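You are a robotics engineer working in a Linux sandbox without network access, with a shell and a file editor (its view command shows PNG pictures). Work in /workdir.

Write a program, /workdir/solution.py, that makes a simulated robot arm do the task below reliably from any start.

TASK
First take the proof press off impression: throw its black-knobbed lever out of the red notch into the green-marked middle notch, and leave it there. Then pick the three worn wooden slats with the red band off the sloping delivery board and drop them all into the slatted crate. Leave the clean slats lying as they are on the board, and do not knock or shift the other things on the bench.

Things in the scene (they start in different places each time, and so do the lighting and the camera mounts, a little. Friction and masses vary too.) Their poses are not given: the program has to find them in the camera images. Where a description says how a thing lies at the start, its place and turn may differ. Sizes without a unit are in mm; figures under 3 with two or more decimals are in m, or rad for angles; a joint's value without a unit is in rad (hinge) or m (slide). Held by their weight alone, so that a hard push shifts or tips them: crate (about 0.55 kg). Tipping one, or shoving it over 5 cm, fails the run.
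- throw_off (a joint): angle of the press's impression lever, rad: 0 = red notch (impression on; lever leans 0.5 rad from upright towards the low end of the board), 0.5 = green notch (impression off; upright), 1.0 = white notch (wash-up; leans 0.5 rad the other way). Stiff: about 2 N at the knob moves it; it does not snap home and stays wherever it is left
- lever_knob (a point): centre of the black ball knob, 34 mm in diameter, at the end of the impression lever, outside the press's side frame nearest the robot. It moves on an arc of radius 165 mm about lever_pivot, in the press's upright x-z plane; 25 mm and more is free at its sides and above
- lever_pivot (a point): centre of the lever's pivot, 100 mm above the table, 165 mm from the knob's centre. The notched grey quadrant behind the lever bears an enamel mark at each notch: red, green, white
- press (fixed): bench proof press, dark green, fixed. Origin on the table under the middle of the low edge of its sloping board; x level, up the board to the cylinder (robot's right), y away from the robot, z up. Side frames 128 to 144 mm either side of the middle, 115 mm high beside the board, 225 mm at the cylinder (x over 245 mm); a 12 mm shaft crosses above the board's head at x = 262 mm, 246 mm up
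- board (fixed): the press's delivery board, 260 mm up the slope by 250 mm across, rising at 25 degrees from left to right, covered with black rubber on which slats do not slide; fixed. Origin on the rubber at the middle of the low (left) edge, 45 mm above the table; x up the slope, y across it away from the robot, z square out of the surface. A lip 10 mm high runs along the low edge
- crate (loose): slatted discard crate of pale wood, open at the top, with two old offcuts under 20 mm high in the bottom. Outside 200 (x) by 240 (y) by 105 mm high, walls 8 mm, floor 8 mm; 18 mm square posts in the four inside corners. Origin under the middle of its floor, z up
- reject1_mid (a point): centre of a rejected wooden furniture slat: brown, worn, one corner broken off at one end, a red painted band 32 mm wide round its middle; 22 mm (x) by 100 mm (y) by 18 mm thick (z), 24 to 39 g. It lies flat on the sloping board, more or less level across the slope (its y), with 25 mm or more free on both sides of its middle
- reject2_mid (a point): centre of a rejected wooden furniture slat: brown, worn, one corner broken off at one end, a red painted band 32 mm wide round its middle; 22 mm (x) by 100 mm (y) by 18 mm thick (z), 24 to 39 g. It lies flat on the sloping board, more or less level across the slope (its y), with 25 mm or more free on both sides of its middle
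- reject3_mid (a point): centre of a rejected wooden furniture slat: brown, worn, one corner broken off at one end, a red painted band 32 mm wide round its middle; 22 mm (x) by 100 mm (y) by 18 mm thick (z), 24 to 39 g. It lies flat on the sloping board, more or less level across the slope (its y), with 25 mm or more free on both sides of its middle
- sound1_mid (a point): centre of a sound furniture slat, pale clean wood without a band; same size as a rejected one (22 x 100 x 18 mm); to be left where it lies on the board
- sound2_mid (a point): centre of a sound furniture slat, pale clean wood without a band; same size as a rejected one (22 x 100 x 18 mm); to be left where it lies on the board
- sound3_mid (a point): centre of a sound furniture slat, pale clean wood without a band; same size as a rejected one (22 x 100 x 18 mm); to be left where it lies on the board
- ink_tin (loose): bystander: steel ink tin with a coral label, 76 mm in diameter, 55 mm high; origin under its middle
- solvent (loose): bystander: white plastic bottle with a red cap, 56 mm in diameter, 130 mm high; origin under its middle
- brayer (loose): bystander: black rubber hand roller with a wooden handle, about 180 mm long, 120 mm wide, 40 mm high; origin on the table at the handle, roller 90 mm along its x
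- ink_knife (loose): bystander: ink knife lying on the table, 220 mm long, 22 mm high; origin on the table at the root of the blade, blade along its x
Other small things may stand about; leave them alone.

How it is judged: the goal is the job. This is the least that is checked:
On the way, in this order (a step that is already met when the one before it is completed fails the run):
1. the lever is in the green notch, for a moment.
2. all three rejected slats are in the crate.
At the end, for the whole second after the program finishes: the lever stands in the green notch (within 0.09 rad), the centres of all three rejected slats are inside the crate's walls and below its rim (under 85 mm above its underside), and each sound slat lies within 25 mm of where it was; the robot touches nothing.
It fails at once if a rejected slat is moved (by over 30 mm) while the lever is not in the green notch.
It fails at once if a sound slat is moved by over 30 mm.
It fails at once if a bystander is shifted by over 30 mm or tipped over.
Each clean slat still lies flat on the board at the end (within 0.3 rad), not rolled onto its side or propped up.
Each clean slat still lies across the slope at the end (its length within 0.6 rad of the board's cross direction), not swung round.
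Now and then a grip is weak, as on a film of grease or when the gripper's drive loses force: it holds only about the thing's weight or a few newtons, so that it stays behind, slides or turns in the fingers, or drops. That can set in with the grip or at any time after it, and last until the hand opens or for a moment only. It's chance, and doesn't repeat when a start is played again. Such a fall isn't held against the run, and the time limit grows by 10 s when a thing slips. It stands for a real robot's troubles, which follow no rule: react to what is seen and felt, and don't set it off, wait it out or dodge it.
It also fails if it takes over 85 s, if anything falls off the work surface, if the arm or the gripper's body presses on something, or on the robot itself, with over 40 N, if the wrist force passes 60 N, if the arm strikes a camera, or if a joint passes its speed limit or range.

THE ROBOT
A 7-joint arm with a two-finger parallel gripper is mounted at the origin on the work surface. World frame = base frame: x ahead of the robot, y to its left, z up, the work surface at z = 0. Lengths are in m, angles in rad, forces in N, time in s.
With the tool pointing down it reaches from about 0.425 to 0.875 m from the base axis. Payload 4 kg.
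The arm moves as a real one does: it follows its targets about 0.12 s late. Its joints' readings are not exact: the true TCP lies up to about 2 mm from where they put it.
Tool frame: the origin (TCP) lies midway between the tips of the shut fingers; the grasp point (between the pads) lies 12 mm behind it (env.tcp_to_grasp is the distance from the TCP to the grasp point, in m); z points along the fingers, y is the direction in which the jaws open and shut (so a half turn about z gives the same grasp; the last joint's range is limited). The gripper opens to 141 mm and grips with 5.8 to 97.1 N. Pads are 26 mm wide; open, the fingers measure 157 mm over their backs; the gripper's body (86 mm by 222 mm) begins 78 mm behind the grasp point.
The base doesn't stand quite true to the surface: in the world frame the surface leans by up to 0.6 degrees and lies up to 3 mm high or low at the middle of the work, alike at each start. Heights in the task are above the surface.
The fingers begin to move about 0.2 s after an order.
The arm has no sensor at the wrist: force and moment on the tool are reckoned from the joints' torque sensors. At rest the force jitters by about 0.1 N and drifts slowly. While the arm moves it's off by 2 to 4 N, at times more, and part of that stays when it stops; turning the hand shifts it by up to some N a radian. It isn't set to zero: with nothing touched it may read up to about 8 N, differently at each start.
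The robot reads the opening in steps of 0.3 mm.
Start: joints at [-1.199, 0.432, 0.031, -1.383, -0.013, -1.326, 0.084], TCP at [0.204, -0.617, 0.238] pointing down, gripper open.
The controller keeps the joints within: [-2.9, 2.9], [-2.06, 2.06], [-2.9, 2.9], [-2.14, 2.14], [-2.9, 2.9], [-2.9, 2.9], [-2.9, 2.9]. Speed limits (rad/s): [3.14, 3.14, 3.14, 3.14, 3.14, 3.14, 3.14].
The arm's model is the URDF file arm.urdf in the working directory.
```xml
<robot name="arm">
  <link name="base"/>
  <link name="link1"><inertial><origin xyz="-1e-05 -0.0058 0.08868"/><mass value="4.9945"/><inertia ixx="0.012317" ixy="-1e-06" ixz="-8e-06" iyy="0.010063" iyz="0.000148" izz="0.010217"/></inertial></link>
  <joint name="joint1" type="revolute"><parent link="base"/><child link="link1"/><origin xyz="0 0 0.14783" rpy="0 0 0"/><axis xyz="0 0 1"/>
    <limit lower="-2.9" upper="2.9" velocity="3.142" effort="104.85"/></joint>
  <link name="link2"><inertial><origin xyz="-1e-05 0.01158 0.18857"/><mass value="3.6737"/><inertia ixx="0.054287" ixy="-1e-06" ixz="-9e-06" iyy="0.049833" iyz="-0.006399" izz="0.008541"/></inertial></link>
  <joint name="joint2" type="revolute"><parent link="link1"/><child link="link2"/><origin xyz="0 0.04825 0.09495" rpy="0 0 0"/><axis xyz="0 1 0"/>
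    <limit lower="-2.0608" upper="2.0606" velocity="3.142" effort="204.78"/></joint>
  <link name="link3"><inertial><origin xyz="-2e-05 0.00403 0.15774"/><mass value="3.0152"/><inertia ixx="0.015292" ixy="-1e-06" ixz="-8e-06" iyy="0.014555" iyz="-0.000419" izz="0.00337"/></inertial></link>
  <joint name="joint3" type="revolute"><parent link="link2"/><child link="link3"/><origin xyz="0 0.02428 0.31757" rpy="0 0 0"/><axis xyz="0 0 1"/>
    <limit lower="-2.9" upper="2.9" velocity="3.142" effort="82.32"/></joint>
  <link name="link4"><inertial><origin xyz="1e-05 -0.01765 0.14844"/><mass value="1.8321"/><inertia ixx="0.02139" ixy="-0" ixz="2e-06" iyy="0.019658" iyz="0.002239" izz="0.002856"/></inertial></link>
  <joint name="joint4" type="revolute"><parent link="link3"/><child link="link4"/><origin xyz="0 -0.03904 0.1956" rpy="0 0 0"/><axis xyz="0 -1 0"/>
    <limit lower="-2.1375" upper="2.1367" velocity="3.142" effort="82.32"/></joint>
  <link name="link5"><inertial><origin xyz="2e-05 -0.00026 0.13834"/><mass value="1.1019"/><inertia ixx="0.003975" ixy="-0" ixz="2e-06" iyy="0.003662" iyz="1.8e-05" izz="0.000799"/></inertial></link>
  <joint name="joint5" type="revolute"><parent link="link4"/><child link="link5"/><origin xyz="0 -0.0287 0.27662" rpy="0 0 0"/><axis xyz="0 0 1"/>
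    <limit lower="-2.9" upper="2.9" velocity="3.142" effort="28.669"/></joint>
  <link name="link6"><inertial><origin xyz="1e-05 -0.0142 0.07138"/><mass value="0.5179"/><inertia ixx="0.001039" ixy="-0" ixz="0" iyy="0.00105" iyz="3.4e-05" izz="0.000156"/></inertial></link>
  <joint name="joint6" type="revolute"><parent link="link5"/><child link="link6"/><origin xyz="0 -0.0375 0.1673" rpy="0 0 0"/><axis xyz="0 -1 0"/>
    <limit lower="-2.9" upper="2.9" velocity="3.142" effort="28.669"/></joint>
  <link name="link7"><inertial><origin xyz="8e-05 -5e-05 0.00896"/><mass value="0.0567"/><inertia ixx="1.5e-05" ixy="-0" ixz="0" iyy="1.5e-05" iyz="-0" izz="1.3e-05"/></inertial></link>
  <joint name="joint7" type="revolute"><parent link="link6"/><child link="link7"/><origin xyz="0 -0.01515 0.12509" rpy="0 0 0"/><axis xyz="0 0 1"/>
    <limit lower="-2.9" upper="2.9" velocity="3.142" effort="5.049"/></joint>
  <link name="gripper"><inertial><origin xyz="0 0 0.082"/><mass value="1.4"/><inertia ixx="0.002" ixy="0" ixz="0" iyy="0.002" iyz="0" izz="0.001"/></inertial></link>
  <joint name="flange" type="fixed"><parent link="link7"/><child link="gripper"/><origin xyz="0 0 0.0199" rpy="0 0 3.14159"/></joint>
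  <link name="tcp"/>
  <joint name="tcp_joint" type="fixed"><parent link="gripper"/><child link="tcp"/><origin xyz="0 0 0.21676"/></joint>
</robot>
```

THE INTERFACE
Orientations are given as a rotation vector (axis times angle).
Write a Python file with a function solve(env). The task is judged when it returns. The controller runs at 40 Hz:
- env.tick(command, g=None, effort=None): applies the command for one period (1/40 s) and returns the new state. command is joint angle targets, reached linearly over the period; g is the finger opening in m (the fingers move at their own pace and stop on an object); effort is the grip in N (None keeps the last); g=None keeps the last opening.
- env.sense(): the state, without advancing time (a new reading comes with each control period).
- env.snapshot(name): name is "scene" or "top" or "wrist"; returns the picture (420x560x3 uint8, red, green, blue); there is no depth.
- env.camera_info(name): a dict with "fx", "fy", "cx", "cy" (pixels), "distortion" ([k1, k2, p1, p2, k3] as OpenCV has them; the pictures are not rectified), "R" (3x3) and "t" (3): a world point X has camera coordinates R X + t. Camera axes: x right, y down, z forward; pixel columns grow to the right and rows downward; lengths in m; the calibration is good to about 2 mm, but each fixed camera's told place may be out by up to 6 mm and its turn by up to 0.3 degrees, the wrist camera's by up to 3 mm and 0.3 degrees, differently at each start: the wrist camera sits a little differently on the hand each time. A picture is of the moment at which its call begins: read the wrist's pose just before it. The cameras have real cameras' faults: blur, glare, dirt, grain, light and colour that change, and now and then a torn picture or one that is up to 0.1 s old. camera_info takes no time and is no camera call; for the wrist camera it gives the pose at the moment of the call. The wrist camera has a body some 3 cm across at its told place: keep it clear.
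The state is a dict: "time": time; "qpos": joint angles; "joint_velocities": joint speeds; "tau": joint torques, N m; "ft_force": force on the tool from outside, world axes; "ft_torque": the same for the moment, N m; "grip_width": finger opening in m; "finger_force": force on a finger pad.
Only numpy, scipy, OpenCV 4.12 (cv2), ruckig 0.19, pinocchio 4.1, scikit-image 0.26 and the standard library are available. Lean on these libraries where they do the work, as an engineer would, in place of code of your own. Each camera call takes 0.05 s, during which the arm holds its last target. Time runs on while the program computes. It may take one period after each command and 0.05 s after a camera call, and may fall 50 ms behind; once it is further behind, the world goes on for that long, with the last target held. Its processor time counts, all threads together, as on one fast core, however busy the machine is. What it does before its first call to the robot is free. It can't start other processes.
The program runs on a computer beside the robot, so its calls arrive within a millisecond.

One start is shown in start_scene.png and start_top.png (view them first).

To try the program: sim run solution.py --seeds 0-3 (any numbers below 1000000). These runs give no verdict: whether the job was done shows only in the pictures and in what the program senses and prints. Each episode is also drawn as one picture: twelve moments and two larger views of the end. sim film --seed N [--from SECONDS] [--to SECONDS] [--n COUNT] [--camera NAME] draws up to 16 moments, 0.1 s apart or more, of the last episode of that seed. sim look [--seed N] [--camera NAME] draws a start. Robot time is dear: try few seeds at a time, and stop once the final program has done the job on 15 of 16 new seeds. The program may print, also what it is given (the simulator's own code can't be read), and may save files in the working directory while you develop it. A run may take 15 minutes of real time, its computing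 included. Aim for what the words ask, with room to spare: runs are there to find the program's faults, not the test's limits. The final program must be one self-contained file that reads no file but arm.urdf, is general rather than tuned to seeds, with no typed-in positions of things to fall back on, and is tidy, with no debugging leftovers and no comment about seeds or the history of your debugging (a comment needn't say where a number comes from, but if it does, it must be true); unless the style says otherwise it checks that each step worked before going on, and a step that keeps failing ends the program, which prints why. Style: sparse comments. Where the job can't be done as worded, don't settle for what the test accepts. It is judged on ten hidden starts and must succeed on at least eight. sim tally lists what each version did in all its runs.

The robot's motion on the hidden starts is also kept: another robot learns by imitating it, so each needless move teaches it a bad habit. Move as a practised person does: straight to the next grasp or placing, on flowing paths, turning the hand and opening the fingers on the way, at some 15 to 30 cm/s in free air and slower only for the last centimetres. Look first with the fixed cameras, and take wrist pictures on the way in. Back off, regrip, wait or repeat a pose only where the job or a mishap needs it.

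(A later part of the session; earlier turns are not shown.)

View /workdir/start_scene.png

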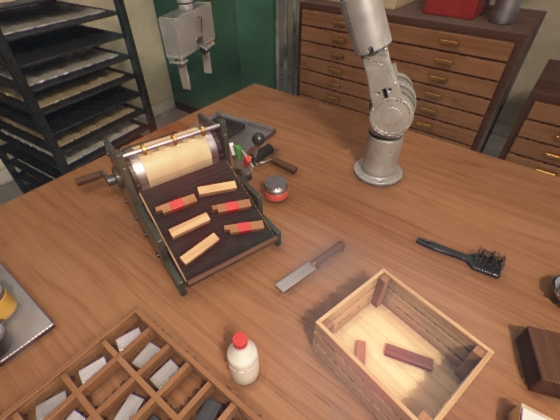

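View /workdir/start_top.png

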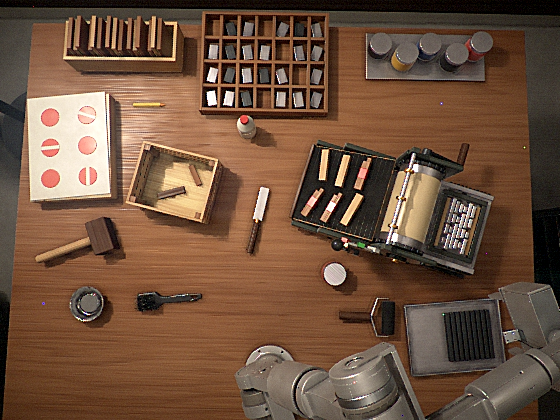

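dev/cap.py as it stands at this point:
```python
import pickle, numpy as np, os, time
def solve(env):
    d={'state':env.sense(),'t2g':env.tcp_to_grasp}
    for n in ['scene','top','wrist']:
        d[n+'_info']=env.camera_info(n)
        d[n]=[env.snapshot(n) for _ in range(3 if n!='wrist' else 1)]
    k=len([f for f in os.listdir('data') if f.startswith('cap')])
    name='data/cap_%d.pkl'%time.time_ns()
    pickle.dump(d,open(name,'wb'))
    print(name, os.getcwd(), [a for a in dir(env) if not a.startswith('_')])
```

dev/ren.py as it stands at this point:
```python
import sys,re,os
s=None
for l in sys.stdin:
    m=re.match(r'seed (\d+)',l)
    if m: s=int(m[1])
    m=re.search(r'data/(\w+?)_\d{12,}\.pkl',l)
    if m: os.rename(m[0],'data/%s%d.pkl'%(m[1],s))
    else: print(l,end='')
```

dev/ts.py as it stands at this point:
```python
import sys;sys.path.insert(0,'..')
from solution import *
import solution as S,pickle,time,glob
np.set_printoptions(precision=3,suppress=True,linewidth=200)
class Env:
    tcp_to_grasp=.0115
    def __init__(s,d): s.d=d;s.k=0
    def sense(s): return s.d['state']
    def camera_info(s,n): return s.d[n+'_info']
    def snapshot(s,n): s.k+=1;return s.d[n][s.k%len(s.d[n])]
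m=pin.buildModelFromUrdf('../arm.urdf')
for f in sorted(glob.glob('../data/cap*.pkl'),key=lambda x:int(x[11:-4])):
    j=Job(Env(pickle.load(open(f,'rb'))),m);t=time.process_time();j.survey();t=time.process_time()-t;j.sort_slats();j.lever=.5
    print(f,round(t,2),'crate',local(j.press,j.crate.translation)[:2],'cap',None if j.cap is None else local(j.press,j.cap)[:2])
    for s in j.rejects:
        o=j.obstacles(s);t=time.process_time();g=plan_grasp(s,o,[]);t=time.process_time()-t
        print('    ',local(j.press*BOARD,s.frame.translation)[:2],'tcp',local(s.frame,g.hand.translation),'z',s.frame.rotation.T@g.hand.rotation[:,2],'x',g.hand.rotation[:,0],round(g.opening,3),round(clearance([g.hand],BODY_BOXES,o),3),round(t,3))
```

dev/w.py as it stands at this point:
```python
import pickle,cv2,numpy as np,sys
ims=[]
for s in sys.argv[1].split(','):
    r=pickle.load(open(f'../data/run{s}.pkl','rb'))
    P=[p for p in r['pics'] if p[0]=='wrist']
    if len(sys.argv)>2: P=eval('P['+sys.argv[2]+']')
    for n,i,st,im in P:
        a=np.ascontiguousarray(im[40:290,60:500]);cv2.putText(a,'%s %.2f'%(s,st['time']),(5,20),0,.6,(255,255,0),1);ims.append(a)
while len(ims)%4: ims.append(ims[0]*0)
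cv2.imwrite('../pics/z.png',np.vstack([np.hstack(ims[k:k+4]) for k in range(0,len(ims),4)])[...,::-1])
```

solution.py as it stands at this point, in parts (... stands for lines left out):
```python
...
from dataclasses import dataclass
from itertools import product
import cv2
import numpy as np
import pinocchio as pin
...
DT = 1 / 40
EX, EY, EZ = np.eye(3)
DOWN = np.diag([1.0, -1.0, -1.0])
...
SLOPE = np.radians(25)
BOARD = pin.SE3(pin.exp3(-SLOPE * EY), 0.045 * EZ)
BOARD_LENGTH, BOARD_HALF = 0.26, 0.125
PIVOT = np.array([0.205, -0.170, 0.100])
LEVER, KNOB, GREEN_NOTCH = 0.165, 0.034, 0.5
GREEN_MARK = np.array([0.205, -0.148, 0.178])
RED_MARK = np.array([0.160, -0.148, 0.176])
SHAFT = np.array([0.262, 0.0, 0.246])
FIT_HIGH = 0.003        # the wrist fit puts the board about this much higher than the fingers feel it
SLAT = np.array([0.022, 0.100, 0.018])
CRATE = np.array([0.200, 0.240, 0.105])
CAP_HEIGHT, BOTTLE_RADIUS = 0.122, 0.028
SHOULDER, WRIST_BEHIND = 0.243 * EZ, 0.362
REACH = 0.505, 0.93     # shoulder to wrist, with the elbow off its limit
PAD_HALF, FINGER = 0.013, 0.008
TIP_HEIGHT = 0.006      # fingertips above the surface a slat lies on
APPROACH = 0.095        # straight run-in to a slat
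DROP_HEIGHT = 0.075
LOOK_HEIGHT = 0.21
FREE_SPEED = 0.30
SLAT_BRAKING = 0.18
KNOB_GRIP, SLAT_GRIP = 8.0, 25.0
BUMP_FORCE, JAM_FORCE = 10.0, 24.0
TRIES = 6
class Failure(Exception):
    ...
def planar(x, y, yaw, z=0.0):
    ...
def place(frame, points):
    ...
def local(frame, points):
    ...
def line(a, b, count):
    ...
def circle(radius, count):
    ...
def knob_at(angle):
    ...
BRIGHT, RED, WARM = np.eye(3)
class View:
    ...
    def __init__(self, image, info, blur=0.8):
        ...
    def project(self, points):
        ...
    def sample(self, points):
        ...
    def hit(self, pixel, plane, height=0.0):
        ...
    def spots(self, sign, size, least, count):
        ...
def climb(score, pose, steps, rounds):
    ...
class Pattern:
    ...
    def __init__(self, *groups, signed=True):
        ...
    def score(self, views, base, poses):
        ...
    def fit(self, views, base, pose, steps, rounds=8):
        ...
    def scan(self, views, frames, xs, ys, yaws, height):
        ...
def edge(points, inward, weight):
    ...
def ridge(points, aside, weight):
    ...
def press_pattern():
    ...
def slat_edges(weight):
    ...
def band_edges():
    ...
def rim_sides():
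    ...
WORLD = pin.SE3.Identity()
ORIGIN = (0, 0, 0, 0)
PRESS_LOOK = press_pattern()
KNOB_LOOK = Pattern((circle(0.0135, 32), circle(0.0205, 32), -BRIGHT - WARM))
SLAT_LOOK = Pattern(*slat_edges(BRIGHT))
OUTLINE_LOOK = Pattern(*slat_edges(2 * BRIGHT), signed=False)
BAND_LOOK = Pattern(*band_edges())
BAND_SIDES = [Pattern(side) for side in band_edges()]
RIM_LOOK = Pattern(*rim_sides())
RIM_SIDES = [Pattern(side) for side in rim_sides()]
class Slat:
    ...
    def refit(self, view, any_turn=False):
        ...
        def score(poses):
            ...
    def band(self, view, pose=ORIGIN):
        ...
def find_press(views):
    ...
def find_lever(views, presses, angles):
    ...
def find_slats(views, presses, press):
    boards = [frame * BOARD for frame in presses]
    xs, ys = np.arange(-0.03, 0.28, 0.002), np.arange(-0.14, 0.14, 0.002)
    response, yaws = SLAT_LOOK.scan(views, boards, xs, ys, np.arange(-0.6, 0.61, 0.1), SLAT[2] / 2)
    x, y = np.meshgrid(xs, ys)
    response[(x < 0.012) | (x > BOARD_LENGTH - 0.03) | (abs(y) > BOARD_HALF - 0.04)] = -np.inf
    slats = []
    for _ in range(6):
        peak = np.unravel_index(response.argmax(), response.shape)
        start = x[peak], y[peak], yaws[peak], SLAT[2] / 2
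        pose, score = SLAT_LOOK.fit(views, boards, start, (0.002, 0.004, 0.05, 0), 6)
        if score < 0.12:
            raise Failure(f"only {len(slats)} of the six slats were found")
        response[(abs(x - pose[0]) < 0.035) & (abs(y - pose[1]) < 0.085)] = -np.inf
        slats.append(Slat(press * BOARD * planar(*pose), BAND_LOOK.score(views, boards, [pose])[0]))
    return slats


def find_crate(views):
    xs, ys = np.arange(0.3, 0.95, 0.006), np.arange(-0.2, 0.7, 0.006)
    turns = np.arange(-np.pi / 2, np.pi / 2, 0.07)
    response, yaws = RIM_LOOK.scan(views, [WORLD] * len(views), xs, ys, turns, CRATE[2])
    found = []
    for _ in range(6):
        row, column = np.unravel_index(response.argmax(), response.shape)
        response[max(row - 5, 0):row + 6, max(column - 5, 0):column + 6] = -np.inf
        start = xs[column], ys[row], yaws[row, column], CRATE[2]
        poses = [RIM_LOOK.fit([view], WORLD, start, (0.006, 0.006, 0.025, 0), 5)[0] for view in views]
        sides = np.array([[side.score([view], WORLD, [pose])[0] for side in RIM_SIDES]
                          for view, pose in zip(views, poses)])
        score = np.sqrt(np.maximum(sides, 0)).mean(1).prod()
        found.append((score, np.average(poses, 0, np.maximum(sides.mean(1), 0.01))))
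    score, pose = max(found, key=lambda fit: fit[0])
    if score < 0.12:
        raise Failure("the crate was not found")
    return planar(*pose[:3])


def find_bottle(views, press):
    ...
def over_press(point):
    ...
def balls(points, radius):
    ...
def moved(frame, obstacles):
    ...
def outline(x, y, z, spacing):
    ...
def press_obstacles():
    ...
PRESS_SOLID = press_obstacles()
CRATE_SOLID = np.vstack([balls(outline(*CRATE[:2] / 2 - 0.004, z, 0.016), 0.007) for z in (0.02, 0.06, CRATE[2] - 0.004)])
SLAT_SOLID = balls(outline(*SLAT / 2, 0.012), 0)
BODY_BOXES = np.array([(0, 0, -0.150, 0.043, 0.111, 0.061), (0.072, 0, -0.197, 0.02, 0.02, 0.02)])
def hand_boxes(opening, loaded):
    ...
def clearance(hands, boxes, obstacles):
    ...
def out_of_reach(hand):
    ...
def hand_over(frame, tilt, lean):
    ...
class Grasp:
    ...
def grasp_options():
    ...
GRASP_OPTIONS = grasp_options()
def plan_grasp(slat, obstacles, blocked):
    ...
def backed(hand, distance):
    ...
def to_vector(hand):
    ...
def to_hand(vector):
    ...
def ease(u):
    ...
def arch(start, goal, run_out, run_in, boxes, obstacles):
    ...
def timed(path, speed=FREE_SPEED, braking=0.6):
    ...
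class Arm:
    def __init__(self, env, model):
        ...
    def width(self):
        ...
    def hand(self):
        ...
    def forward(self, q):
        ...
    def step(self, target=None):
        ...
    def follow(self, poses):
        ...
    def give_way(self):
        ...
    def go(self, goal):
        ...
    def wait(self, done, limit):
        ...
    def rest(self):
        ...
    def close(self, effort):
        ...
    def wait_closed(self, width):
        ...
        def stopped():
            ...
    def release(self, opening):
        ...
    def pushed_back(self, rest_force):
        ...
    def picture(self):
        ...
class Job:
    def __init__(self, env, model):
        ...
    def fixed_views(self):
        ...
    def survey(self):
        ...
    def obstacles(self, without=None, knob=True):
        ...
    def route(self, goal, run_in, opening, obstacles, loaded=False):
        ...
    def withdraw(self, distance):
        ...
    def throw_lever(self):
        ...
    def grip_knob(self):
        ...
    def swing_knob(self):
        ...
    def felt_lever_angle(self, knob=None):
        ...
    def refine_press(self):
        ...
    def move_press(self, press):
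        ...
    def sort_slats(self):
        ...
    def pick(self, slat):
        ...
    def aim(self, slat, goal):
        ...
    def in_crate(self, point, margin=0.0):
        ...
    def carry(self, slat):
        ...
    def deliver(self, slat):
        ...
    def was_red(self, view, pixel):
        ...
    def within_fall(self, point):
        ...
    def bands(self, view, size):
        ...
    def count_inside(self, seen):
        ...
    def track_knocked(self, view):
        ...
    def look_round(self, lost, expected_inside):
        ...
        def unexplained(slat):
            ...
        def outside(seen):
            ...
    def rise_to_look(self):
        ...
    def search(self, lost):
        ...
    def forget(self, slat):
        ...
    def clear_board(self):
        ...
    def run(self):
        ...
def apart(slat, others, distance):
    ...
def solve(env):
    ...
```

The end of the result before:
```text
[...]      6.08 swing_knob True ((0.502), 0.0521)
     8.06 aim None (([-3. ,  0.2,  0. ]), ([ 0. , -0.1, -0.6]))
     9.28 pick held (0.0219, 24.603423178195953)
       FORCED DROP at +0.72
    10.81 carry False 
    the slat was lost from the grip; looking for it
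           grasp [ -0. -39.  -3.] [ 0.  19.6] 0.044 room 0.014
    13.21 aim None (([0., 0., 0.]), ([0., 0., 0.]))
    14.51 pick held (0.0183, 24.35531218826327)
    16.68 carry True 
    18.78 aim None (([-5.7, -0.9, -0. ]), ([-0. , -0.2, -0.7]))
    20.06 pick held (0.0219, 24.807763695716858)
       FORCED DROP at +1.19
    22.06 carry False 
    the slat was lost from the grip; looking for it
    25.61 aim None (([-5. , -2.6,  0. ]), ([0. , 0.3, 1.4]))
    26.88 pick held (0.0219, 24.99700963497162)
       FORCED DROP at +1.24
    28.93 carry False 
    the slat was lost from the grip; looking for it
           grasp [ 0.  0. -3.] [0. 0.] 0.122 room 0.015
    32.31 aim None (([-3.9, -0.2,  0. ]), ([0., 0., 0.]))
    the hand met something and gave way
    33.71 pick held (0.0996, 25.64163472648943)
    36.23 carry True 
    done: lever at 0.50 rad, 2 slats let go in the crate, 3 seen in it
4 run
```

```bash
cd /workdir; sim run dev/cap.py --seeds 100-135 | python3 dev/ren.py | grep -c seed; cd dev; cat > ts2.py <<'E'
exec(open('ts.py').read().split("for f in sorted")[0])
import inspect
exec(inspect.getsource(find_crate).replace("    if score < 0.12","    global CS;CS=sorted((round(float(s),2),round(float(np.linalg.norm(p[:2]-pose[:2])),2)) for s,p in found)[::-1][:3]\n    if score < 0.12"),S.__dict__)
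T=[]
for f in sorted(glob.glob('../data/cap*.pkl'),key=lambda x:int(x[11:-4])):
    d=pickle.load(open(f,'rb'));j=Job(Env(d),m)
    try: j.survey();j.sort_slats()
    except Failure as e: print(f,e);continue
    r=sorted(s.redness for s in j.slats);j.lever,lv=.5,j.lever;G=[plan_grasp(s,j.obstacles(s),[]) for s in j.rejects]
    odd=[(s.frame.rotation.T@g.hand.rotation[:,2])[:2] for s,g in zip(j.rejects,G) if (s.frame.rotation.T@g.hand.rotation[:,2])[2]>-.999]
    print(f[11:-4],'P',np.array([x[1] for x in find_press(j.first_views)]),'dP %.0f'%(1e3*np.linalg.norm(j.presses[0].translation-j.presses[1].translation)),'red %.2f %.2f'%(r[2],r[3]),S.CS,'cap',None if j.cap is None else local(j.press,j.cap)[:2],'lev %.2f'%lv,'open %.3f'%min(g.opening for g in G),'room %.3f'%min(clearance([g.hand],BODY_BOXES,j.obstacles(s)) for s,g in zip(j.rejects,G)),*odd)
    if int(f[11:-4])>=100:
        a=d['top'][0].copy();V=j.first_views[0]
        for X,c in [(place(j.crate,outline(.096,.116,.105,.02)),(0,0,255))]+[(s.frame.translation[None],(0,0,255) if s in j.rejects else (0,200,0)) for s in j.slats]+([(j.cap[None],(0,255,255))] if j.cap is not None else []):
            for u in V.project(X): cv2.circle(a,tuple(np.rint(u).astype(int).tolist()),1 if len(X)>1 else 2,c,-1)
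        T.append(a[90:290,100:420])
cv2.imwrite('../pics/z.png',np.vstack([np.hstack(T[k:k+6]) for k in range(0,36,6)])[...,::-1])
E
OMP_NUM_THREADS=1 python3 ts2.py
```

View /workdir/pics/z.png

```bash
cd /workdir; wc solution.py; sed -n '/^class Job/,$p' solution.py
```

```text
36
0 P [0.432 0.296] dP 7 red -0.07 0.19 [(0.41, 0.0), (0.23, 0.04), (0.17, 0.49)] cap [-0.046  0.187] lev -0.02 open 0.044 room 0.018 [-0.174  0.   ]
1 P [0.506 0.314] dP 15 red -0.07 0.31 [(0.7, 0.0), (0.21, 0.5), (0.15, 0.54)] cap [-0.119  0.175] lev 0.02 open 0.044 room 0.020
2 P [0.598 0.303] dP 15 red -0.07 0.35 [(0.74, 0.0), (0.35, 0.03), (0.27, 0.04)] cap [-0.274  0.187] lev 0.02 open 0.044 room 0.016
3 P [0.597 0.298] dP 8 red -0.17 0.12 [(0.8, 0.0), (0.29, 0.04), (0.27, 0.03)] cap [-0.202  0.213] lev 0.08 open 0.044 room 0.017 [ 0.    -0.174]
4 P [0.528 0.344] dP 8 red -0.08 0.17 [(0.72, 0.0), (0.27, 0.04), (0.22, 0.06)] cap [-0.105  0.127] lev -0.02 open 0.044 room 0.021
5 P [0.472 0.361] dP 7 red -0.07 0.19 [(0.64, 0.0), (0.31, 0.54), (0.22, 0.5)] cap [-0.035  0.2  ] lev 0.04 open 0.041 room 0.025
6 P [0.6   0.381] dP 7 red -0.07 0.38 [(0.77, 0.0), (0.31, 0.03), (0.25, 0.06)] cap [-0.125  0.154] lev -0.04 open 0.044 room 0.018
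7 P [0.555 0.349] dP 7 red -0.05 0.35 [(0.74, 0.0), (0.24, 0.05), (0.22, 0.06)] cap [-0.203  0.071] lev -0.04 open 0.044 room 0.023
8 P [0.63  0.307] dP 9 red -0.07 0.20 [(0.69, 0.0), (0.25, 0.04), (0.2, 0.06)] cap [-0.126  0.148] lev 0.06 open 0.044 room 0.021
9 P [0.383 0.328] dP 7 red -0.05 0.07 [(0.48, 0.0), (0.22, 0.5), (0.18, 0.46)] cap [-0.045  0.216] lev 0.00 open 0.044 room 0.019 [-0.174 -0.   ]
10 P [0.585 0.35 ] dP 8 red -0.07 0.21 [(0.8, 0.0), (0.31, 0.04), (0.27, 0.04)] cap [-0.162  0.188] lev 0.02 open 0.044 room 0.018
11 P [0.317 0.359] dP 9 red -0.06 0.14 [(0.44, 0.0), (0.15, 0.39), (0.15, 0.03)] cap [-0.124  0.18 ] lev 0.00 open 0.044 room 0.017
12 P [0.479 0.335] dP 4 red -0.05 0.13 [(0.62, 0.0), (0.32, 0.05), (0.27, 0.51)] cap [-0.281  0.023] lev 0.04 open 0.044 room 0.025
13 P [0.57  0.363] dP 10 red -0.07 0.14 [(0.46, 0.0), (0.31, 0.04), (0.24, 0.03)] cap [-0.087  0.184] lev 0.06 open 0.044 room 0.021
14 P [0.551 0.353] dP 7 red -0.05 0.07 [(0.74, 0.0), (0.34, 0.03), (0.25, 0.03)] cap [-0.115  0.171] lev 0.04 open 0.044 room 0.019
15 P [0.543 0.356] dP 3 red -0.02 0.27 [(0.61, 0.0), (0.16, 0.47), (0.15, 0.42)] cap [-0.082  0.141] lev -0.04 open 0.044 room 0.027
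100 P [0.592 0.345] dP 8 red -0.03 0.26 [(0.71, 0.0), (0.23, 0.05), (0.23, 0.03)] cap [-0.085  0.155] lev -0.04 open 0.044 room 0.018
101 P [0.577 0.294] dP 6 red -0.05 0.27 [(0.68, 0.0), (0.26, 0.42), (0.24, 0.05)] cap [-0.163  0.137] lev -0.02 open 0.044 room 0.020
102 P [0.596 0.361] dP 5 red -0.05 0.29 [(0.43, 0.0), (0.28, 0.04), (0.21, 0.48)] cap [-0.155  0.141] lev 0.04 open 0.043 room 0.023
103 P [0.32  0.321] dP 16 red -0.07 -0.02 [(0.56, 0.0), (0.26, 0.04), (0.26, 0.03)] cap [-0.047  0.243] lev 0.06 open 0.044 room 0.025
104 P [0.599 0.343] dP 10 red -0.06 0.30 [(0.69, 0.0), (0.29, 0.05), (0.21, 0.47)] cap [-0.157  0.162] lev 0.00 open 0.044 room 0.021
105 P [0.481 0.302] dP 13 red -0.09 0.12 [(0.4, 0.0), (0.22, 0.49), (0.21, 0.46)] cap [-0.047  0.219] lev -0.02 open 0.044 room 0.025
106 P [0.577 0.41 ] dP 2 red -0.08 0.13 [(0.74, 0.0), (0.29, 0.04), (0.23, 0.45)] cap [-0.219  0.116] lev 0.06 open 0.044 room 0.026
107 P [0.572 0.363] dP 12 red -0.07 0.11 [(0.77, 0.0), (0.21, 0.04), (0.19, 0.09)] cap [0.    0.203] lev -0.02 open 0.044 room 0.016 [-0.174  0.   ]
108 P [0.551 0.337] dP 2 red -0.10 0.24 [(0.65, 0.0), (0.27, 0.03), (0.26, 0.05)] cap [-0.178  0.14 ] lev -0.04 open 0.044 room 0.024
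109 P [0.467 0.235] dP 14 red -0.14 0.05 [(0.47, 0.0), (0.31, 0.03), (0.28, 0.06)] cap [-0.239 -0.004] lev 0.06 open 0.044 room 0.024
110 P [0.534 0.255] dP 16 red -0.07 0.31 [(0.33, 0.0), (0.24, 0.03), (0.14, 0.41)] cap [-0.122  0.12 ] lev 0.04 open 0.044 room 0.019
111 P [0.604 0.365] dP 11 red -0.06 0.36 [(0.75, 0.0), (0.23, 0.09), (0.22, 0.04)] cap [-0.125  0.163] lev 0.02 open 0.044 room 0.021
112 P [0.555 0.363] dP 10 red -0.08 0.27 [(0.69, 0.0), (0.27, 0.56), (0.23, 0.59)] cap [-0.105  0.124] lev 0.06 open 0.044 room 0.013 [-0.086  0.174]
113 P [0.608 0.338] dP 6 red -0.11 0.15 [(0.69, 0.0), (0.32, 0.03), (0.17, 0.47)] cap [-0.104  0.217] lev 0.04 open 0.042 room 0.016 [-0.087  0.   ]
114 P [0.651 0.328] dP 10 red -0.08 0.12 [(0.75, 0.0), (0.3, 0.04), (0.24, 0.4)] cap [-0.058  0.186] lev 0.02 open 0.044 room 0.021
115 P [0.502 0.345] dP 15 red -0.04 0.27 [(0.58, 0.0), (0.2, 0.5), (0.19, 0.03)] cap [-0.185  0.131] lev -0.02 open 0.044 room 0.017
116 P [0.403 0.319] dP 5 red -0.09 0.28 [(0.59, 0.0), (0.2, 0.04), (0.19, 0.05)] cap [0.028 0.195] lev 0.02 open 0.044 room 0.021 [-0.174 -0.   ]
117 P [0.581 0.325] dP 7 red -0.04 0.35 [(0.69, 0.0), (0.24, 0.05), (0.16, 0.53)] cap [-0.192  0.177] lev -0.02 open 0.044 room 0.023
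118 P [0.377 0.312] dP 1 red -0.05 -0.00 [(0.37, 0.0), (0.17, 0.4), (0.16, 0.27)] cap [-0.077  0.16 ] lev -0.02 open 0.044 room 0.017 [-0.086  0.174]
119 P [0.527 0.287] dP 13 red -0.07 0.21 [(0.44, 0.0), (0.22, 0.07), (0.18, 0.57)] cap [-0.177  0.109] lev 0.06 open 0.044 room 0.021
120 P [0.546 0.283] dP 3 red -0.05 0.38 [(0.78, 0.0), (0.3, 0.04), (0.24, 0.04)] cap [-0.297  0.108] lev 0.06 open 0.044 room 0.021
121 P [0.605 0.326] dP 17 red -0.05 0.31 [(0.5, 0.0), (0.32, 0.04), (0.27, 0.03)] cap [-0.182  0.204] lev 0.04 open 0.044 room 0.024
122 P [0.573 0.232] dP 7 red -0.08 0.09 [(0.64, 0.0), (0.2, 0.05), (0.12, 0.51)] cap [0.001 0.251] lev 0.06 open 0.044 room 0.020 [-0.087  0.   ]
123 P [0.44  0.246] dP 6 red -0.03 0.20 [(0.61, 0.0), (0.16, 0.57), (0.12, 0.5)] cap [-0.258  0.107] lev -0.06 open 0.044 room 0.015
124 P [0.553 0.317] dP 13 red -0.05 0.24 [(0.46, 0.0), (0.18, 0.54), (0.11, 0.61)] cap [-0.213  0.172] lev -0.02 open 0.044 room 0.023
125 P [0.482 0.316] dP 2 red -0.05 0.16 [(0.63, 0.0), (0.26, 0.02), (0.25, 0.04)] cap [-0.061  0.208] lev 0.06 open 0.044 room 0.020
126 P [0.498 0.38 ] dP 7 red -0.05 0.16 [(0.71, 0.0), (0.26, 0.04), (0.26, 0.03)] cap [-0.074  0.182] lev 0.04 open 0.044 room 0.018
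127 P [0.532 0.32 ] dP 8 red -0.03 0.32 [(0.37, 0.0), (0.21, 0.48), (0.2, 0.54)] cap [-0.11   0.139] lev 0.04 open 0.044 room 0.017
128 P [0.563 0.221] dP 9 red -0.04 0.30 [(0.64, 0.0), (0.24, 0.05), (0.22, 0.06)] cap [0.009 0.213] lev 0.04 open 0.044 room 0.020
129 P [0.572 0.368] dP 6 red -0.10 0.39 [(0.78, 0.0), (0.29, 0.04), (0.29, 0.03)] cap [-0.211  0.15 ] lev 0.00 open 0.044 room 0.022
130 P [0.519 0.303] dP 4 red -0.05 0.20 [(0.6, 0.0), (0.24, 0.03), (0.14, 0.57)] cap [-0.079  0.15 ] lev 0.00 open 0.044 room 0.022
131 P [0.544 0.346] dP 16 red -0.07 0.10 [(0.76, 0.0), (0.22, 0.05), (0.16, 0.35)] cap [-0.103  0.133] lev -0.04 open 0.044 room 0.020
132 P [0.548 0.288] dP 9 red -0.08 0.10 [(0.75, 0.0), (0.24, 0.05), (0.19, 0.44)] cap [-0.158  0.185] lev 0.04 open 0.044 room 0.025
133 P [0.609 0.308] dP 6 red -0.07 0.34 [(0.75, 0.0), (0.31, 0.03), (0.24, 0.05)] cap [-0.174  0.091] lev -0.04 open 0.044 room 0.017
134 P [0.545 0.369] dP 9 red -0.05 0.21 [(0.66, 0.0), (0.25, 0.04), (0.18, 0.05)] cap [-0.181  0.17 ] lev 0.04 open 0.044 room 0.023
135 P [0.542 0.387] dP 13 red -0.10 0.27 [(0.7, 0.0), (0.2, 0.5), (0.19, 0.43)] cap [-0.121  0.143] lev 0.02 open 0.044 room 0.024
```

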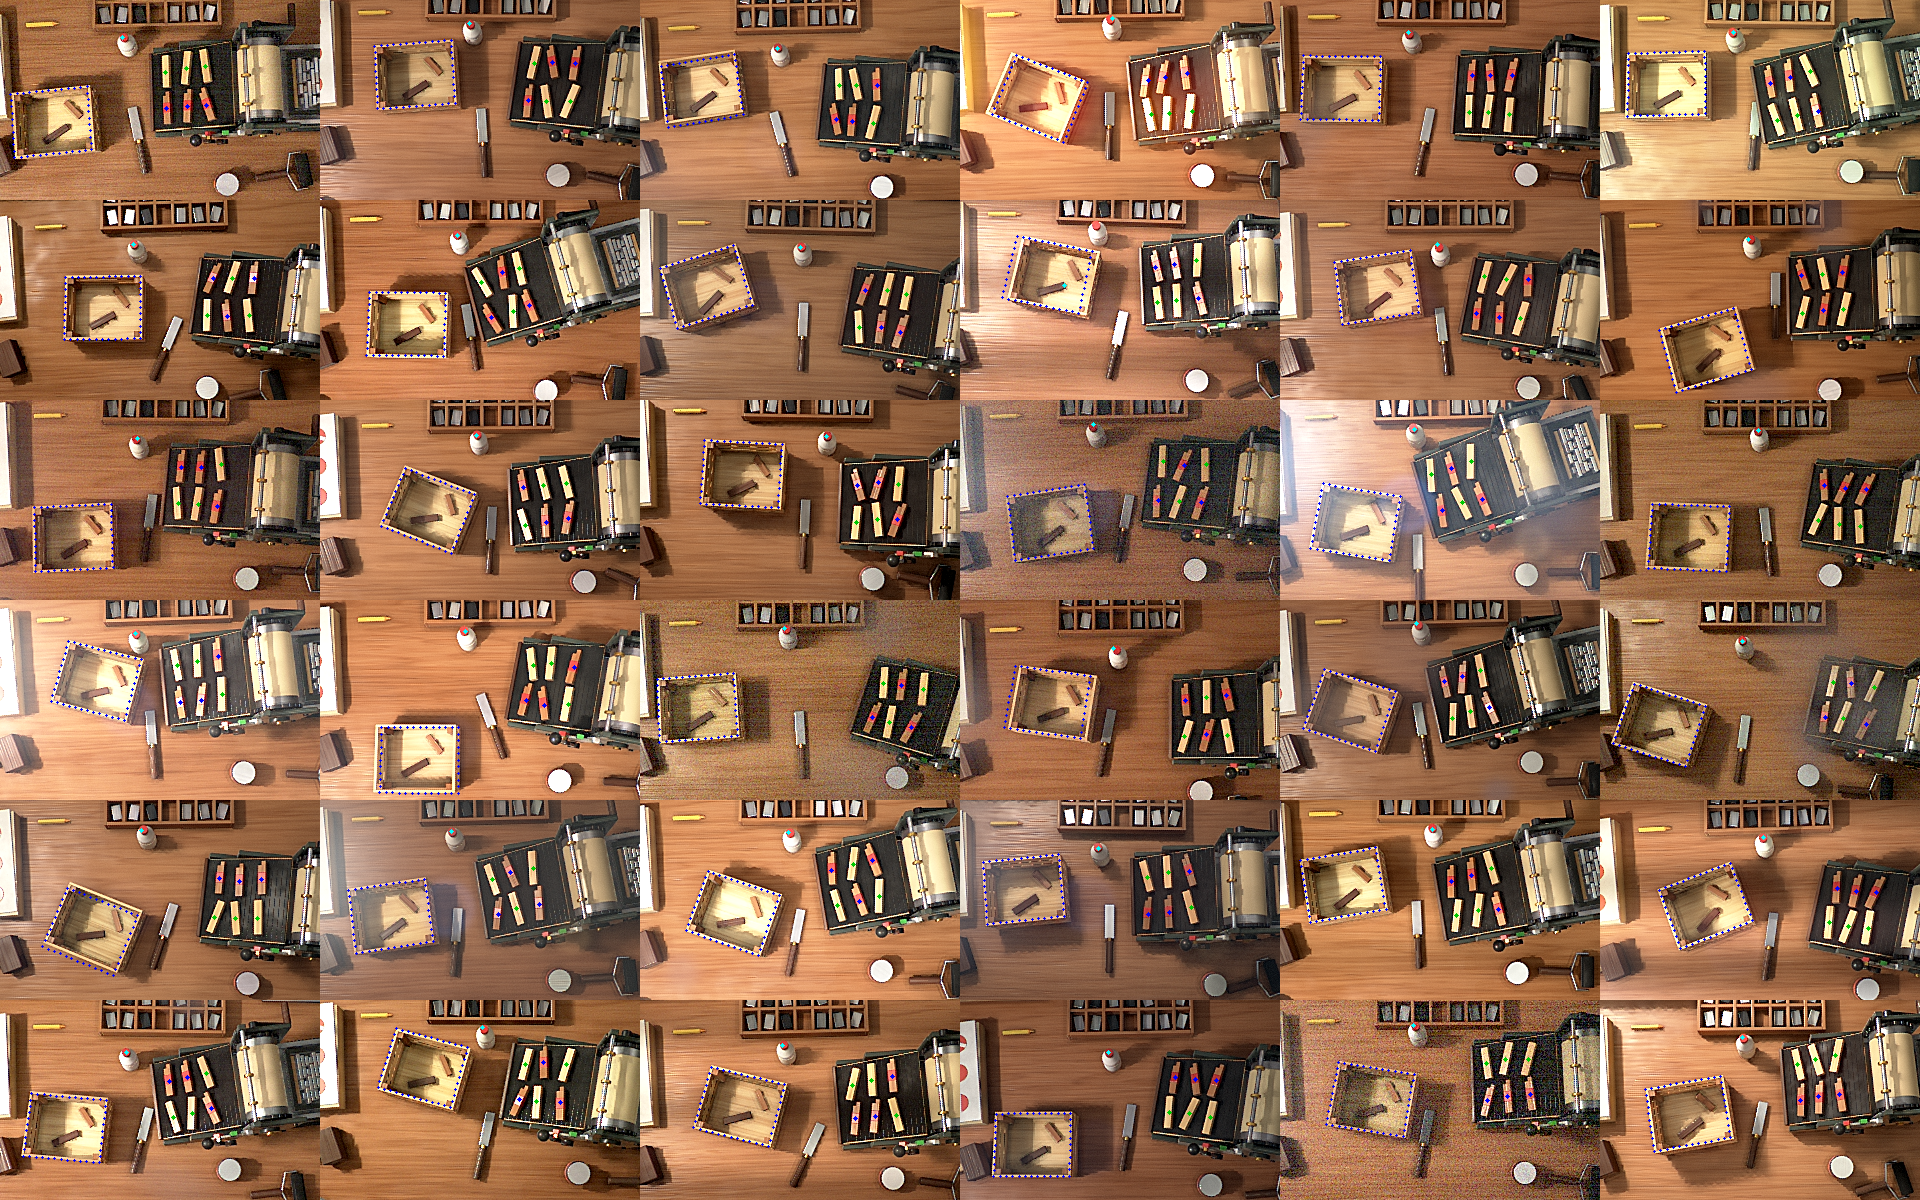

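```text
 1016  5550 46676 solution.py
class Job:
    def __init__(self, env, model):
        self.env, self.arm = env, Arm(env, model)
        self.lever = 0.0
        self.run_out = 0.0
        self.rejects, self.blocked, self.press_views = [], [], []
        self.released = 0
        self.shifts = {"top": np.zeros(3), "scene": np.zeros(3)}

    def fixed_views(self):
        """Top and scene views; the median of three pictures takes out grain and tears."""
        views = []
        for name, shift in self.shifts.items():
            info = dict(self.env.camera_info(name))
            info["t"] = info["t"] - info["R"] @ shift
            a, b, c = (self.env.snapshot(name) for _ in range(3))
            views.append(View(np.maximum(np.minimum(a, b), np.minimum(np.maximum(a, b), c)), info))
        return views

    def survey(self):
        self.first_views = views = self.fixed_views()
        poses, scores = zip(*find_press(views))
        self.presses = [planar(*pose) for pose in poses]
        self.press = planar(*np.average(poses, 0, np.maximum(scores, 0.01) ** 2))
        self.slats = find_slats(views, self.presses, self.press)
        self.crate = find_crate(views)
        self.cap = find_bottle(views, self.press)
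        self.lever = find_lever(views, self.presses, np.linspace(-0.08, 0.12, 11))
        self.first_slats = [slat.frame.translation.copy() for slat in self.slats]

    def obstacles(self, without=None, knob=True):
        parts = [moved(self.press, PRESS_SOLID), moved(self.crate, CRATE_SOLID)]
        parts += [moved(slat.frame, SLAT_SOLID) for slat in self.slats if slat is not without]
        if knob:
            parts.append(balls((self.press * knob_at(self.lever)).translation, KNOB / 2))
        if self.cap is not None:
            parts += [balls(self.cap - 0.005 * EZ, 0.028),
                      balls(self.cap - line(0.04 * EZ, 0.10 * EZ, 4), BOTTLE_RADIUS + 0.008)]
        return np.vstack(parts)

    def route(self, goal, run_in, opening, obstacles, loaded=False):
        path = arch(self.arm.target, goal, self.run_out, run_in, hand_boxes(opening, loaded), obstacles)
        self.run_out = 0.0
        return path

    def withdraw(self, distance):
        self.arm.go(backed(self.arm.target, distance))
        self.run_out = 0.0

    # Lever

    def throw_lever(self):
        arm = self.arm
        for _ in range(TRIES):
            if self.grip_knob() and self.swing_knob():
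                return
            print("the lever is not in the green notch yet; taking it again")
            arm.release(KNOB + 0.034)
            self.withdraw(0.09)
            arm.rest()
            self.lever = find_lever([arm.picture()], [self.press], np.linspace(-0.08, 1.05, 45))
        raise Failure("the lever could not be thrown into the green notch")

    def grip_knob(self):
        arm = self.arm
        knob = self.press * knob_at(self.lever)
        goal = min((backed(hand_over(knob, (GREEN_NOTCH - self.lever) / 2, -lean), -self.env.tcp_to_grasp)
                    for lean in (0, 0.1, 0.2, 0.3)), key=out_of_reach)
        knob = pin.SE3(goal.rotation, knob.translation)
        arm.opening = opening = KNOB + 0.034
        rest_force = None
        for left in arm.follow(timed(self.route(goal, 0.075, opening, self.obstacles(knob=False)), braking=0.2)):
            if rest_force is None and np.linalg.norm(arm.hand.translation - goal.translation) < 0.065:
                rest_force, view = arm.state["ft_force"], arm.picture()
                poses = np.array(list(product(np.arange(-5, 6) * 0.003, np.arange(-7, 8) * 0.003, [0], [0])))
                start = poses[KNOB_LOOK.score([view], knob, poses).argmax()]
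                pose, score = KNOB_LOOK.fit([view], knob, start, (0.002, 0.002, 0, 0), 3)
                if score > 0.2:
                    arm.correction[:3] = knob.rotation @ (pose[0], pose[1], 0)
            elif rest_force is not None and arm.pushed_back(rest_force):
                arm.give_way()
                break
            if left < 0.1:
                arm.close(KNOB_GRIP)
        if arm.jammed:
            return False
        arm.wait(lambda: arm.width < opening - 0.003, 0.6)
        self.refine_press()
        return arm.wait_closed(KNOB)

    def swing_knob(self):
        arm = self.arm
        start = self.felt_lever_angle()
        hold = (self.press * knob_at(start)).inverse() * arm.target
        angles = np.linspace(start, GREEN_NOTCH, 30)
        path = np.array([to_vector(self.press * knob_at(angle) * hold) for angle in angles])
        rest_force = arm.state["ft_force"]
        for _ in arm.follow(timed(path, 0.2)):
            arm.correction[2] += 2e-5 * (arm.state["ft_force"] - rest_force)[2]  # yield along the lever
        arm.wait(lambda: abs(self.felt_lever_angle() - GREEN_NOTCH) < 0.02, 0.3)
        held = abs(arm.width - KNOB) < 0.006
        arm.opening = KNOB + 0.020
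        arm.wait(lambda: arm.width > KNOB + 0.001, 0.2)
        knob = arm.hand.act(-self.env.tcp_to_grasp * EZ)
        self.refine_press()
        arm.release(arm.opening)
        self.lever, self.run_out = self.felt_lever_angle(knob), 0.04
        return held and abs(self.lever - GREEN_NOTCH) < 0.05

    def felt_lever_angle(self, knob=None):
        if knob is None:
            knob = self.arm.hand.act(-self.env.tcp_to_grasp * EZ)
        x, _, z = local(self.press, knob) - PIVOT
        return GREEN_NOTCH + np.arctan2(x, z)

    def refine_press(self):
        """Refit the press to the resting wrist views so far, once two pictures in a row agree."""
        before = None
        for _ in range(4):
            view = self.arm.picture()
            pose, score = PRESS_LOOK.fit([view], self.press, ORIGIN, (0.005, 0.005, 0.012, 0), 6)
            self.arm.step()
            if score > 0.15 and before is not None and (abs(pose - before) <= (0.003, 0.003, 0.015, 0)).all():
                break
            before = pose
        else:
            return
        self.press_views.append(view)
        if len(self.press_views) > 1:
            pose = (pose[0] / 2, pose[1] / 2, pose[2] / 2, 0)
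            for _ in range(2):
                pose, _ = PRESS_LOOK.fit(self.press_views, self.press, pose, (0.0015, 0.0015, 0.005, 0.002), 4)
                self.arm.step()
            pose[3] -= FIT_HIGH
        self.move_press(self.press * planar(*pose))
        for slat in self.slats:
            slat.redness += BAND_LOOK.score([view], slat.frame, [ORIGIN])[0] / 3

    def move_press(self, press):
        """Whatever the fixed cameras located shares the correction."""
        change, middle = press * self.press.inverse(), BOARD.act(0.1 * EX)
        shift = press.act(middle) - self.press.act(middle)
        self.crate.translation += shift
        if self.cap is not None:
            self.cap += shift
        for slat in self.slats:
            slat.frame = change * slat.frame
        self.shifts = {name: press.act(middle) - seen.act(middle) for name, seen in zip(self.shifts, self.presses)}
        self.press = press

    # Slats

    def sort_slats(self):
        ranked = sorted(self.slats, key=lambda slat: -slat.redness)
        if ranked[2].redness - ranked[3].redness < 0.04:
            raise Failure("the three red-banded slats can't be told from the clean ones")
        self.rejects = ranked[:3]

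    def pick(self, slat):
        """Returns "held", "missed", "moved" (seen elsewhere on the way in) or "unseen"."""
        arm = self.arm
        obstacles = self.obstacles(without=slat)
        grasp = plan_grasp(slat, obstacles, self.blocked)
        goal = grasp.hand
        height = -local(goal, arm.target.translation)[2]
        run_in = APPROACH if self.run_out else np.clip(height - 0.04, 0.06, APPROACH)
        arm.opening = grasp.opening
        rest_force = outcome = None
        for left in arm.follow(timed(self.route(goal, run_in, grasp.opening, obstacles), braking=SLAT_BRAKING)):
            running_in = left < np.sqrt(2 * run_in / SLAT_BRAKING) + 0.1
            if rest_force is None and running_in and np.linalg.norm(arm.hand.translation - goal.translation) < 0.85 * run_in:
                rest_force = arm.state["ft_force"]
                outcome = self.aim(slat, goal)
                arm.braking = outcome is not None
            elif rest_force is not None and arm.pushed_back(rest_force):
                arm.give_way()
                break
            if left < 0.12 and outcome is None:
                arm.close(SLAT_GRIP)
        if outcome is None and np.linalg.norm(arm.hand.translation - goal.translation) < 0.018:
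            arm.close(SLAT_GRIP)
            if arm.wait_closed(grasp.width):
                return "held"
        if outcome is None or arm.jammed:
            self.blocked.append(grasp)
            arm.release(max(grasp.opening, arm.width))
            self.withdraw(0.06)
        return outcome or "missed"

    def aim(self, slat, goal):
        """Correct the approach from a wrist picture, or say why it has to stop."""
        view = self.arm.picture()
        pose, score = slat.refit(view)
        banded = BAND_LOOK.score([view], slat.frame, [pose])[0] > -0.01 if slat.on_board else slat.band(view, pose) > 0.07
        if score < 0.2 or not banded:
            return "unseen" if slat.on_board else None  # on the table the crate may hide it
        frame = slat.frame * planar(*pose)
        aimed = frame * slat.frame.inverse() * goal
        slat.frame = frame
        if abs(pose[0]) > 0.008 or abs(pose[1]) > 0.013 or abs(pose[2]) > 0.2:
            return "moved"
        self.arm.correction = to_vector(aimed) - to_vector(goal)
        return None

    def in_crate(self, point, margin=0.0):
        return (abs(local(self.crate, point)[:2]) < CRATE[:2] / 2 - margin).all()

    def carry(self, slat):
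        """Take the held slat to the crate and let go; False if it was lost, None if the way was barred."""
        arm, held = self.arm, self.arm.width
        toward_press = np.sign(local(self.crate, self.press.translation)[1])
        spot = self.crate * planar(0, toward_press * 0.045 * (len(self.rejects) - 2), 0, DROP_HEIGHT)
        heading = (self.crate.rotation.T @ arm.target.rotation)[:, 0]
        yaw = np.arctan2(heading[1], heading[0])
        square = np.round(yaw / np.pi) * np.pi
        if held < 0.05:
            yaw = square + np.clip(yaw - square, -0.25, 0.25)
        goal = spot * planar(0, 0, yaw) * pin.SE3(DOWN, np.zeros(3))
        self.run_out = 0.035
        let_go = False
        for left in arm.follow(timed(self.route(goal, 0.045, held, self.obstacles(without=slat), loaded=True))):
            if not let_go and arm.width < 0.012:
                arm.braking = True
            elif not let_go and not arm.braking and left < 0.15:
                arm.opening, let_go = min(held + 0.022, 0.135), True
        if arm.jammed and not let_go and arm.width > 0.012:
            self.withdraw(0.04)
            return None
        if let_go:
            arm.wait(lambda: arm.width > held + 0.006, 1.0)
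            self.released += 1
            self.run_out = 0.045
        return let_go

    def deliver(self, slat):
        for _ in range(3):
            delivered = self.carry(slat)
            if delivered is not None:
                return delivered
        raise Failure("the way to the crate is barred")

    def was_red(self, view, pixel):
        """Whether the ray meets something that was already red at the start and is no slat."""
        points = np.array([view.hit(pixel, WORLD, z) for z in np.arange(0, 0.2, 0.005)])
        redness = []
        for first in self.first_views:
            red = cv2.dilate(cv2.GaussianBlur(first.features[..., 1], (0, 0), 1.2), np.ones((5, 5), np.uint8))
            seen = cv2.remap(red, first.project(points[None]), None, cv2.INTER_NEAREST, borderValue=np.inf)[0]
            redness.append(seen - np.median(red[::8, ::8]))
        clear = np.linalg.norm(points[:, None] - self.first_slats, axis=2).min(1) > 0.05
        return (np.min(redness, 0)[clear] > 0.3).any()

    def within_fall(self, point):
        """Whether a slat dropped on its way could lie at this point of the table."""
        start = self.press.translation
        way = self.crate.translation - start
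        nearest = start + way * np.clip((point - start) @ way / (way @ way), 0, 1)
        there = local(self.press, point)
        return there[0] < 0.06 and not over_press(there) and np.linalg.norm(point - nearest) < 0.2

    def bands(self, view, size):
        """Red-banded slats in a view, each laid on the surface under it."""
        board, table = self.press * BOARD, planar(0, 0, 0, self.press.translation[2])
        found = []
        for pixel in view.spots(1, size, 0.08, 20):
            x, y, _ = local(board, view.hit(pixel, board, SLAT[2] / 2))
            on_board = -0.005 < x < BOARD_LENGTH and abs(y) < BOARD_HALF
            surface, height = (board if on_board else table), SLAT[2] / 2
            point = view.hit(pixel, surface, height)
            if self.in_crate(point):
                height += 0.012
            elif not on_board and not self.within_fall(point):
                continue
            x, y, _ = local(surface, view.hit(pixel, surface, height))
            slat = Slat(surface * planar(x, y, 0, height), 0, on_board)
            pose, _ = slat.refit(view, any_turn=True)
            slat.redness, slat.frame = slat.band(view, pose), slat.frame * planar(*pose)
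            _, red, warm = view.sample(slat.frame.translation[None, None])[0, 0]
            if slat.redness > 0.07 and red > 0.6 * warm and apart(slat, found, 0.015):
                if on_board or not self.was_red(view, pixel):
                    found.append(slat)
        return found

    def count_inside(self, seen):
        return sum(self.in_crate(slat.frame.translation) and slat.redness > 0.17 for slat in seen)

    def track_knocked(self, view):
        """A falling slat may have shifted the clean ones or the crate."""
        poses = np.array(list(product(np.arange(-7, 3) * 0.004, np.arange(-2, 3) * 0.006, np.arange(-2, 3) * 0.12, [0])))
        for slat in self.slats:
            if slat not in self.rejects:
                scores = SLAT_LOOK.score([view], slat.frame, poses) - 2 * np.maximum(BAND_LOOK.score([view], slat.frame, poses), 0)
                if scores.max() > 0.25:
                    pose, _ = SLAT_LOOK.fit([view], slat.frame, poses[scores.argmax()], (0.001, 0.003, 0.04, 0), 4)
                    slat.frame = slat.frame * planar(*pose)
        pose, score = RIM_LOOK.fit([view], self.crate, (0, 0, 0, CRATE[2]), (0.005, 0.005, 0.02, 0))
        if score > 0.4:
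            self.crate = self.crate * planar(*pose[:3])

    def look_round(self, lost, expected_inside):
        """Where a slat that should be in the crate lies outside it, if one does, and the count inside."""
        self.arm.rest()
        wrist = self.arm.picture()
        if lost:
            self.track_knocked(wrist)
            pose, _ = lost.refit(wrist)
            if SLAT_LOOK.score([wrist], lost.frame, [pose])[0] > 0.35 and BAND_LOOK.score([wrist], lost.frame, [pose])[0] > 0.05:
                return Slat(lost.frame * planar(*pose), lost.redness, lost.on_board), 0

        def unexplained(slat):
            known = self.rejects if slat.redness > 0.25 else self.slats
            return apart(slat, [other for other in known if other is not lost], 0.018)

        def outside(seen):
            return [slat for slat in seen if not self.in_crate(slat.frame.translation) and unexplained(slat)]

        seen = self.bands(wrist, 4.0)
        strays, inside = outside(seen), self.count_inside(seen)
        if lost is None and inside >= expected_inside:
            return None, inside
        if all(slat.redness < 0.4 for slat in strays):
            for view in self.fixed_views():
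                seen = self.bands(view, 2.0)
                strays, inside = strays + outside(seen), max(inside, self.count_inside(seen))
        support = [sum(other.redness for other in strays if not apart(slat, [other], 0.03)) for slat in strays]
        if max(support, default=0) < (0.18 if lost and inside < expected_inside else 0.4):
            return None, inside
        likeliest = strays[np.argmax(support)]
        return max((slat for slat in strays if not apart(slat, [likeliest], 0.03)), key=lambda slat: slat.redness), inside

    def rise_to_look(self):
        arm = self.arm
        up = -arm.target.rotation[2, 2]
        arm.opening = max(arm.opening, 0.06)
        self.withdraw(max(LOOK_HEIGHT - arm.target.translation[2], 0) / up)
        arm.release(arm.opening)

    def search(self, lost):
        """Find a slat that is unaccounted for; None once the crate is seen to hold it."""
        expected_inside = 4 - len(self.rejects)
        self.rise_to_look()
        between = (self.crate.translation + self.press.translation) / 2
        for point in (None, between, self.crate.translation, self.press.act(0.1 * EX - 0.05 * EY)):
            if point is not None:
                self.arm.go(pin.SE3(DOWN, np.r_[point[:2], LOOK_HEIGHT + 0.06]))
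            stray, inside = self.look_round(lost, expected_inside)
            if stray is not None or inside >= expected_inside:
                return stray
        raise Failure("a rejected slat was dropped and can't be found")

    def forget(self, slat):
        self.slats.remove(slat)
        self.rejects.remove(slat)

    def clear_board(self):
        arm = self.arm
        while self.rejects:
            slat = min(self.rejects, key=lambda s: np.linalg.norm(s.frame.translation - arm.target.translation))
            for _ in range(TRIES):
                outcome = self.pick(slat)
                if outcome == "moved":
                    continue
                if outcome == "held" and self.deliver(slat):
                    break
                print(f"the slat was {'lost from the grip' if outcome == 'held' else outcome}; looking for it")
                stray = self.search(slat)
                if stray is None:
                    break
                slat.frame, slat.on_board = stray.frame, stray.on_board
            else:
                raise Failure("a rejected slat could not be brought to the crate")
            self.forget(slat)

    def run(self):
        self.survey()
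        self.throw_lever()
        self.sort_slats()
        for _ in range(TRIES):
            self.clear_board()
            self.rise_to_look()
            stray, inside = self.look_round(None, 3)
            if stray is None:
                print(f"done: lever at {self.lever:.2f} rad, {self.released} slats let go in the crate, {inside} seen in it")
                return
            self.slats.append(stray)
            self.rejects.append(stray)
        raise Failure("rejected slats keep turning up outside the crate")


def apart(slat, others, distance):
    return all(np.linalg.norm(slat.frame.translation - other.frame.translation) > distance for other in others)


def solve(env):
    model = pin.buildModelFromUrdf("arm.urdf")
    try:
        Job(env, model).run()
    except Failure as failure:
        print("stopped:", failure)
```

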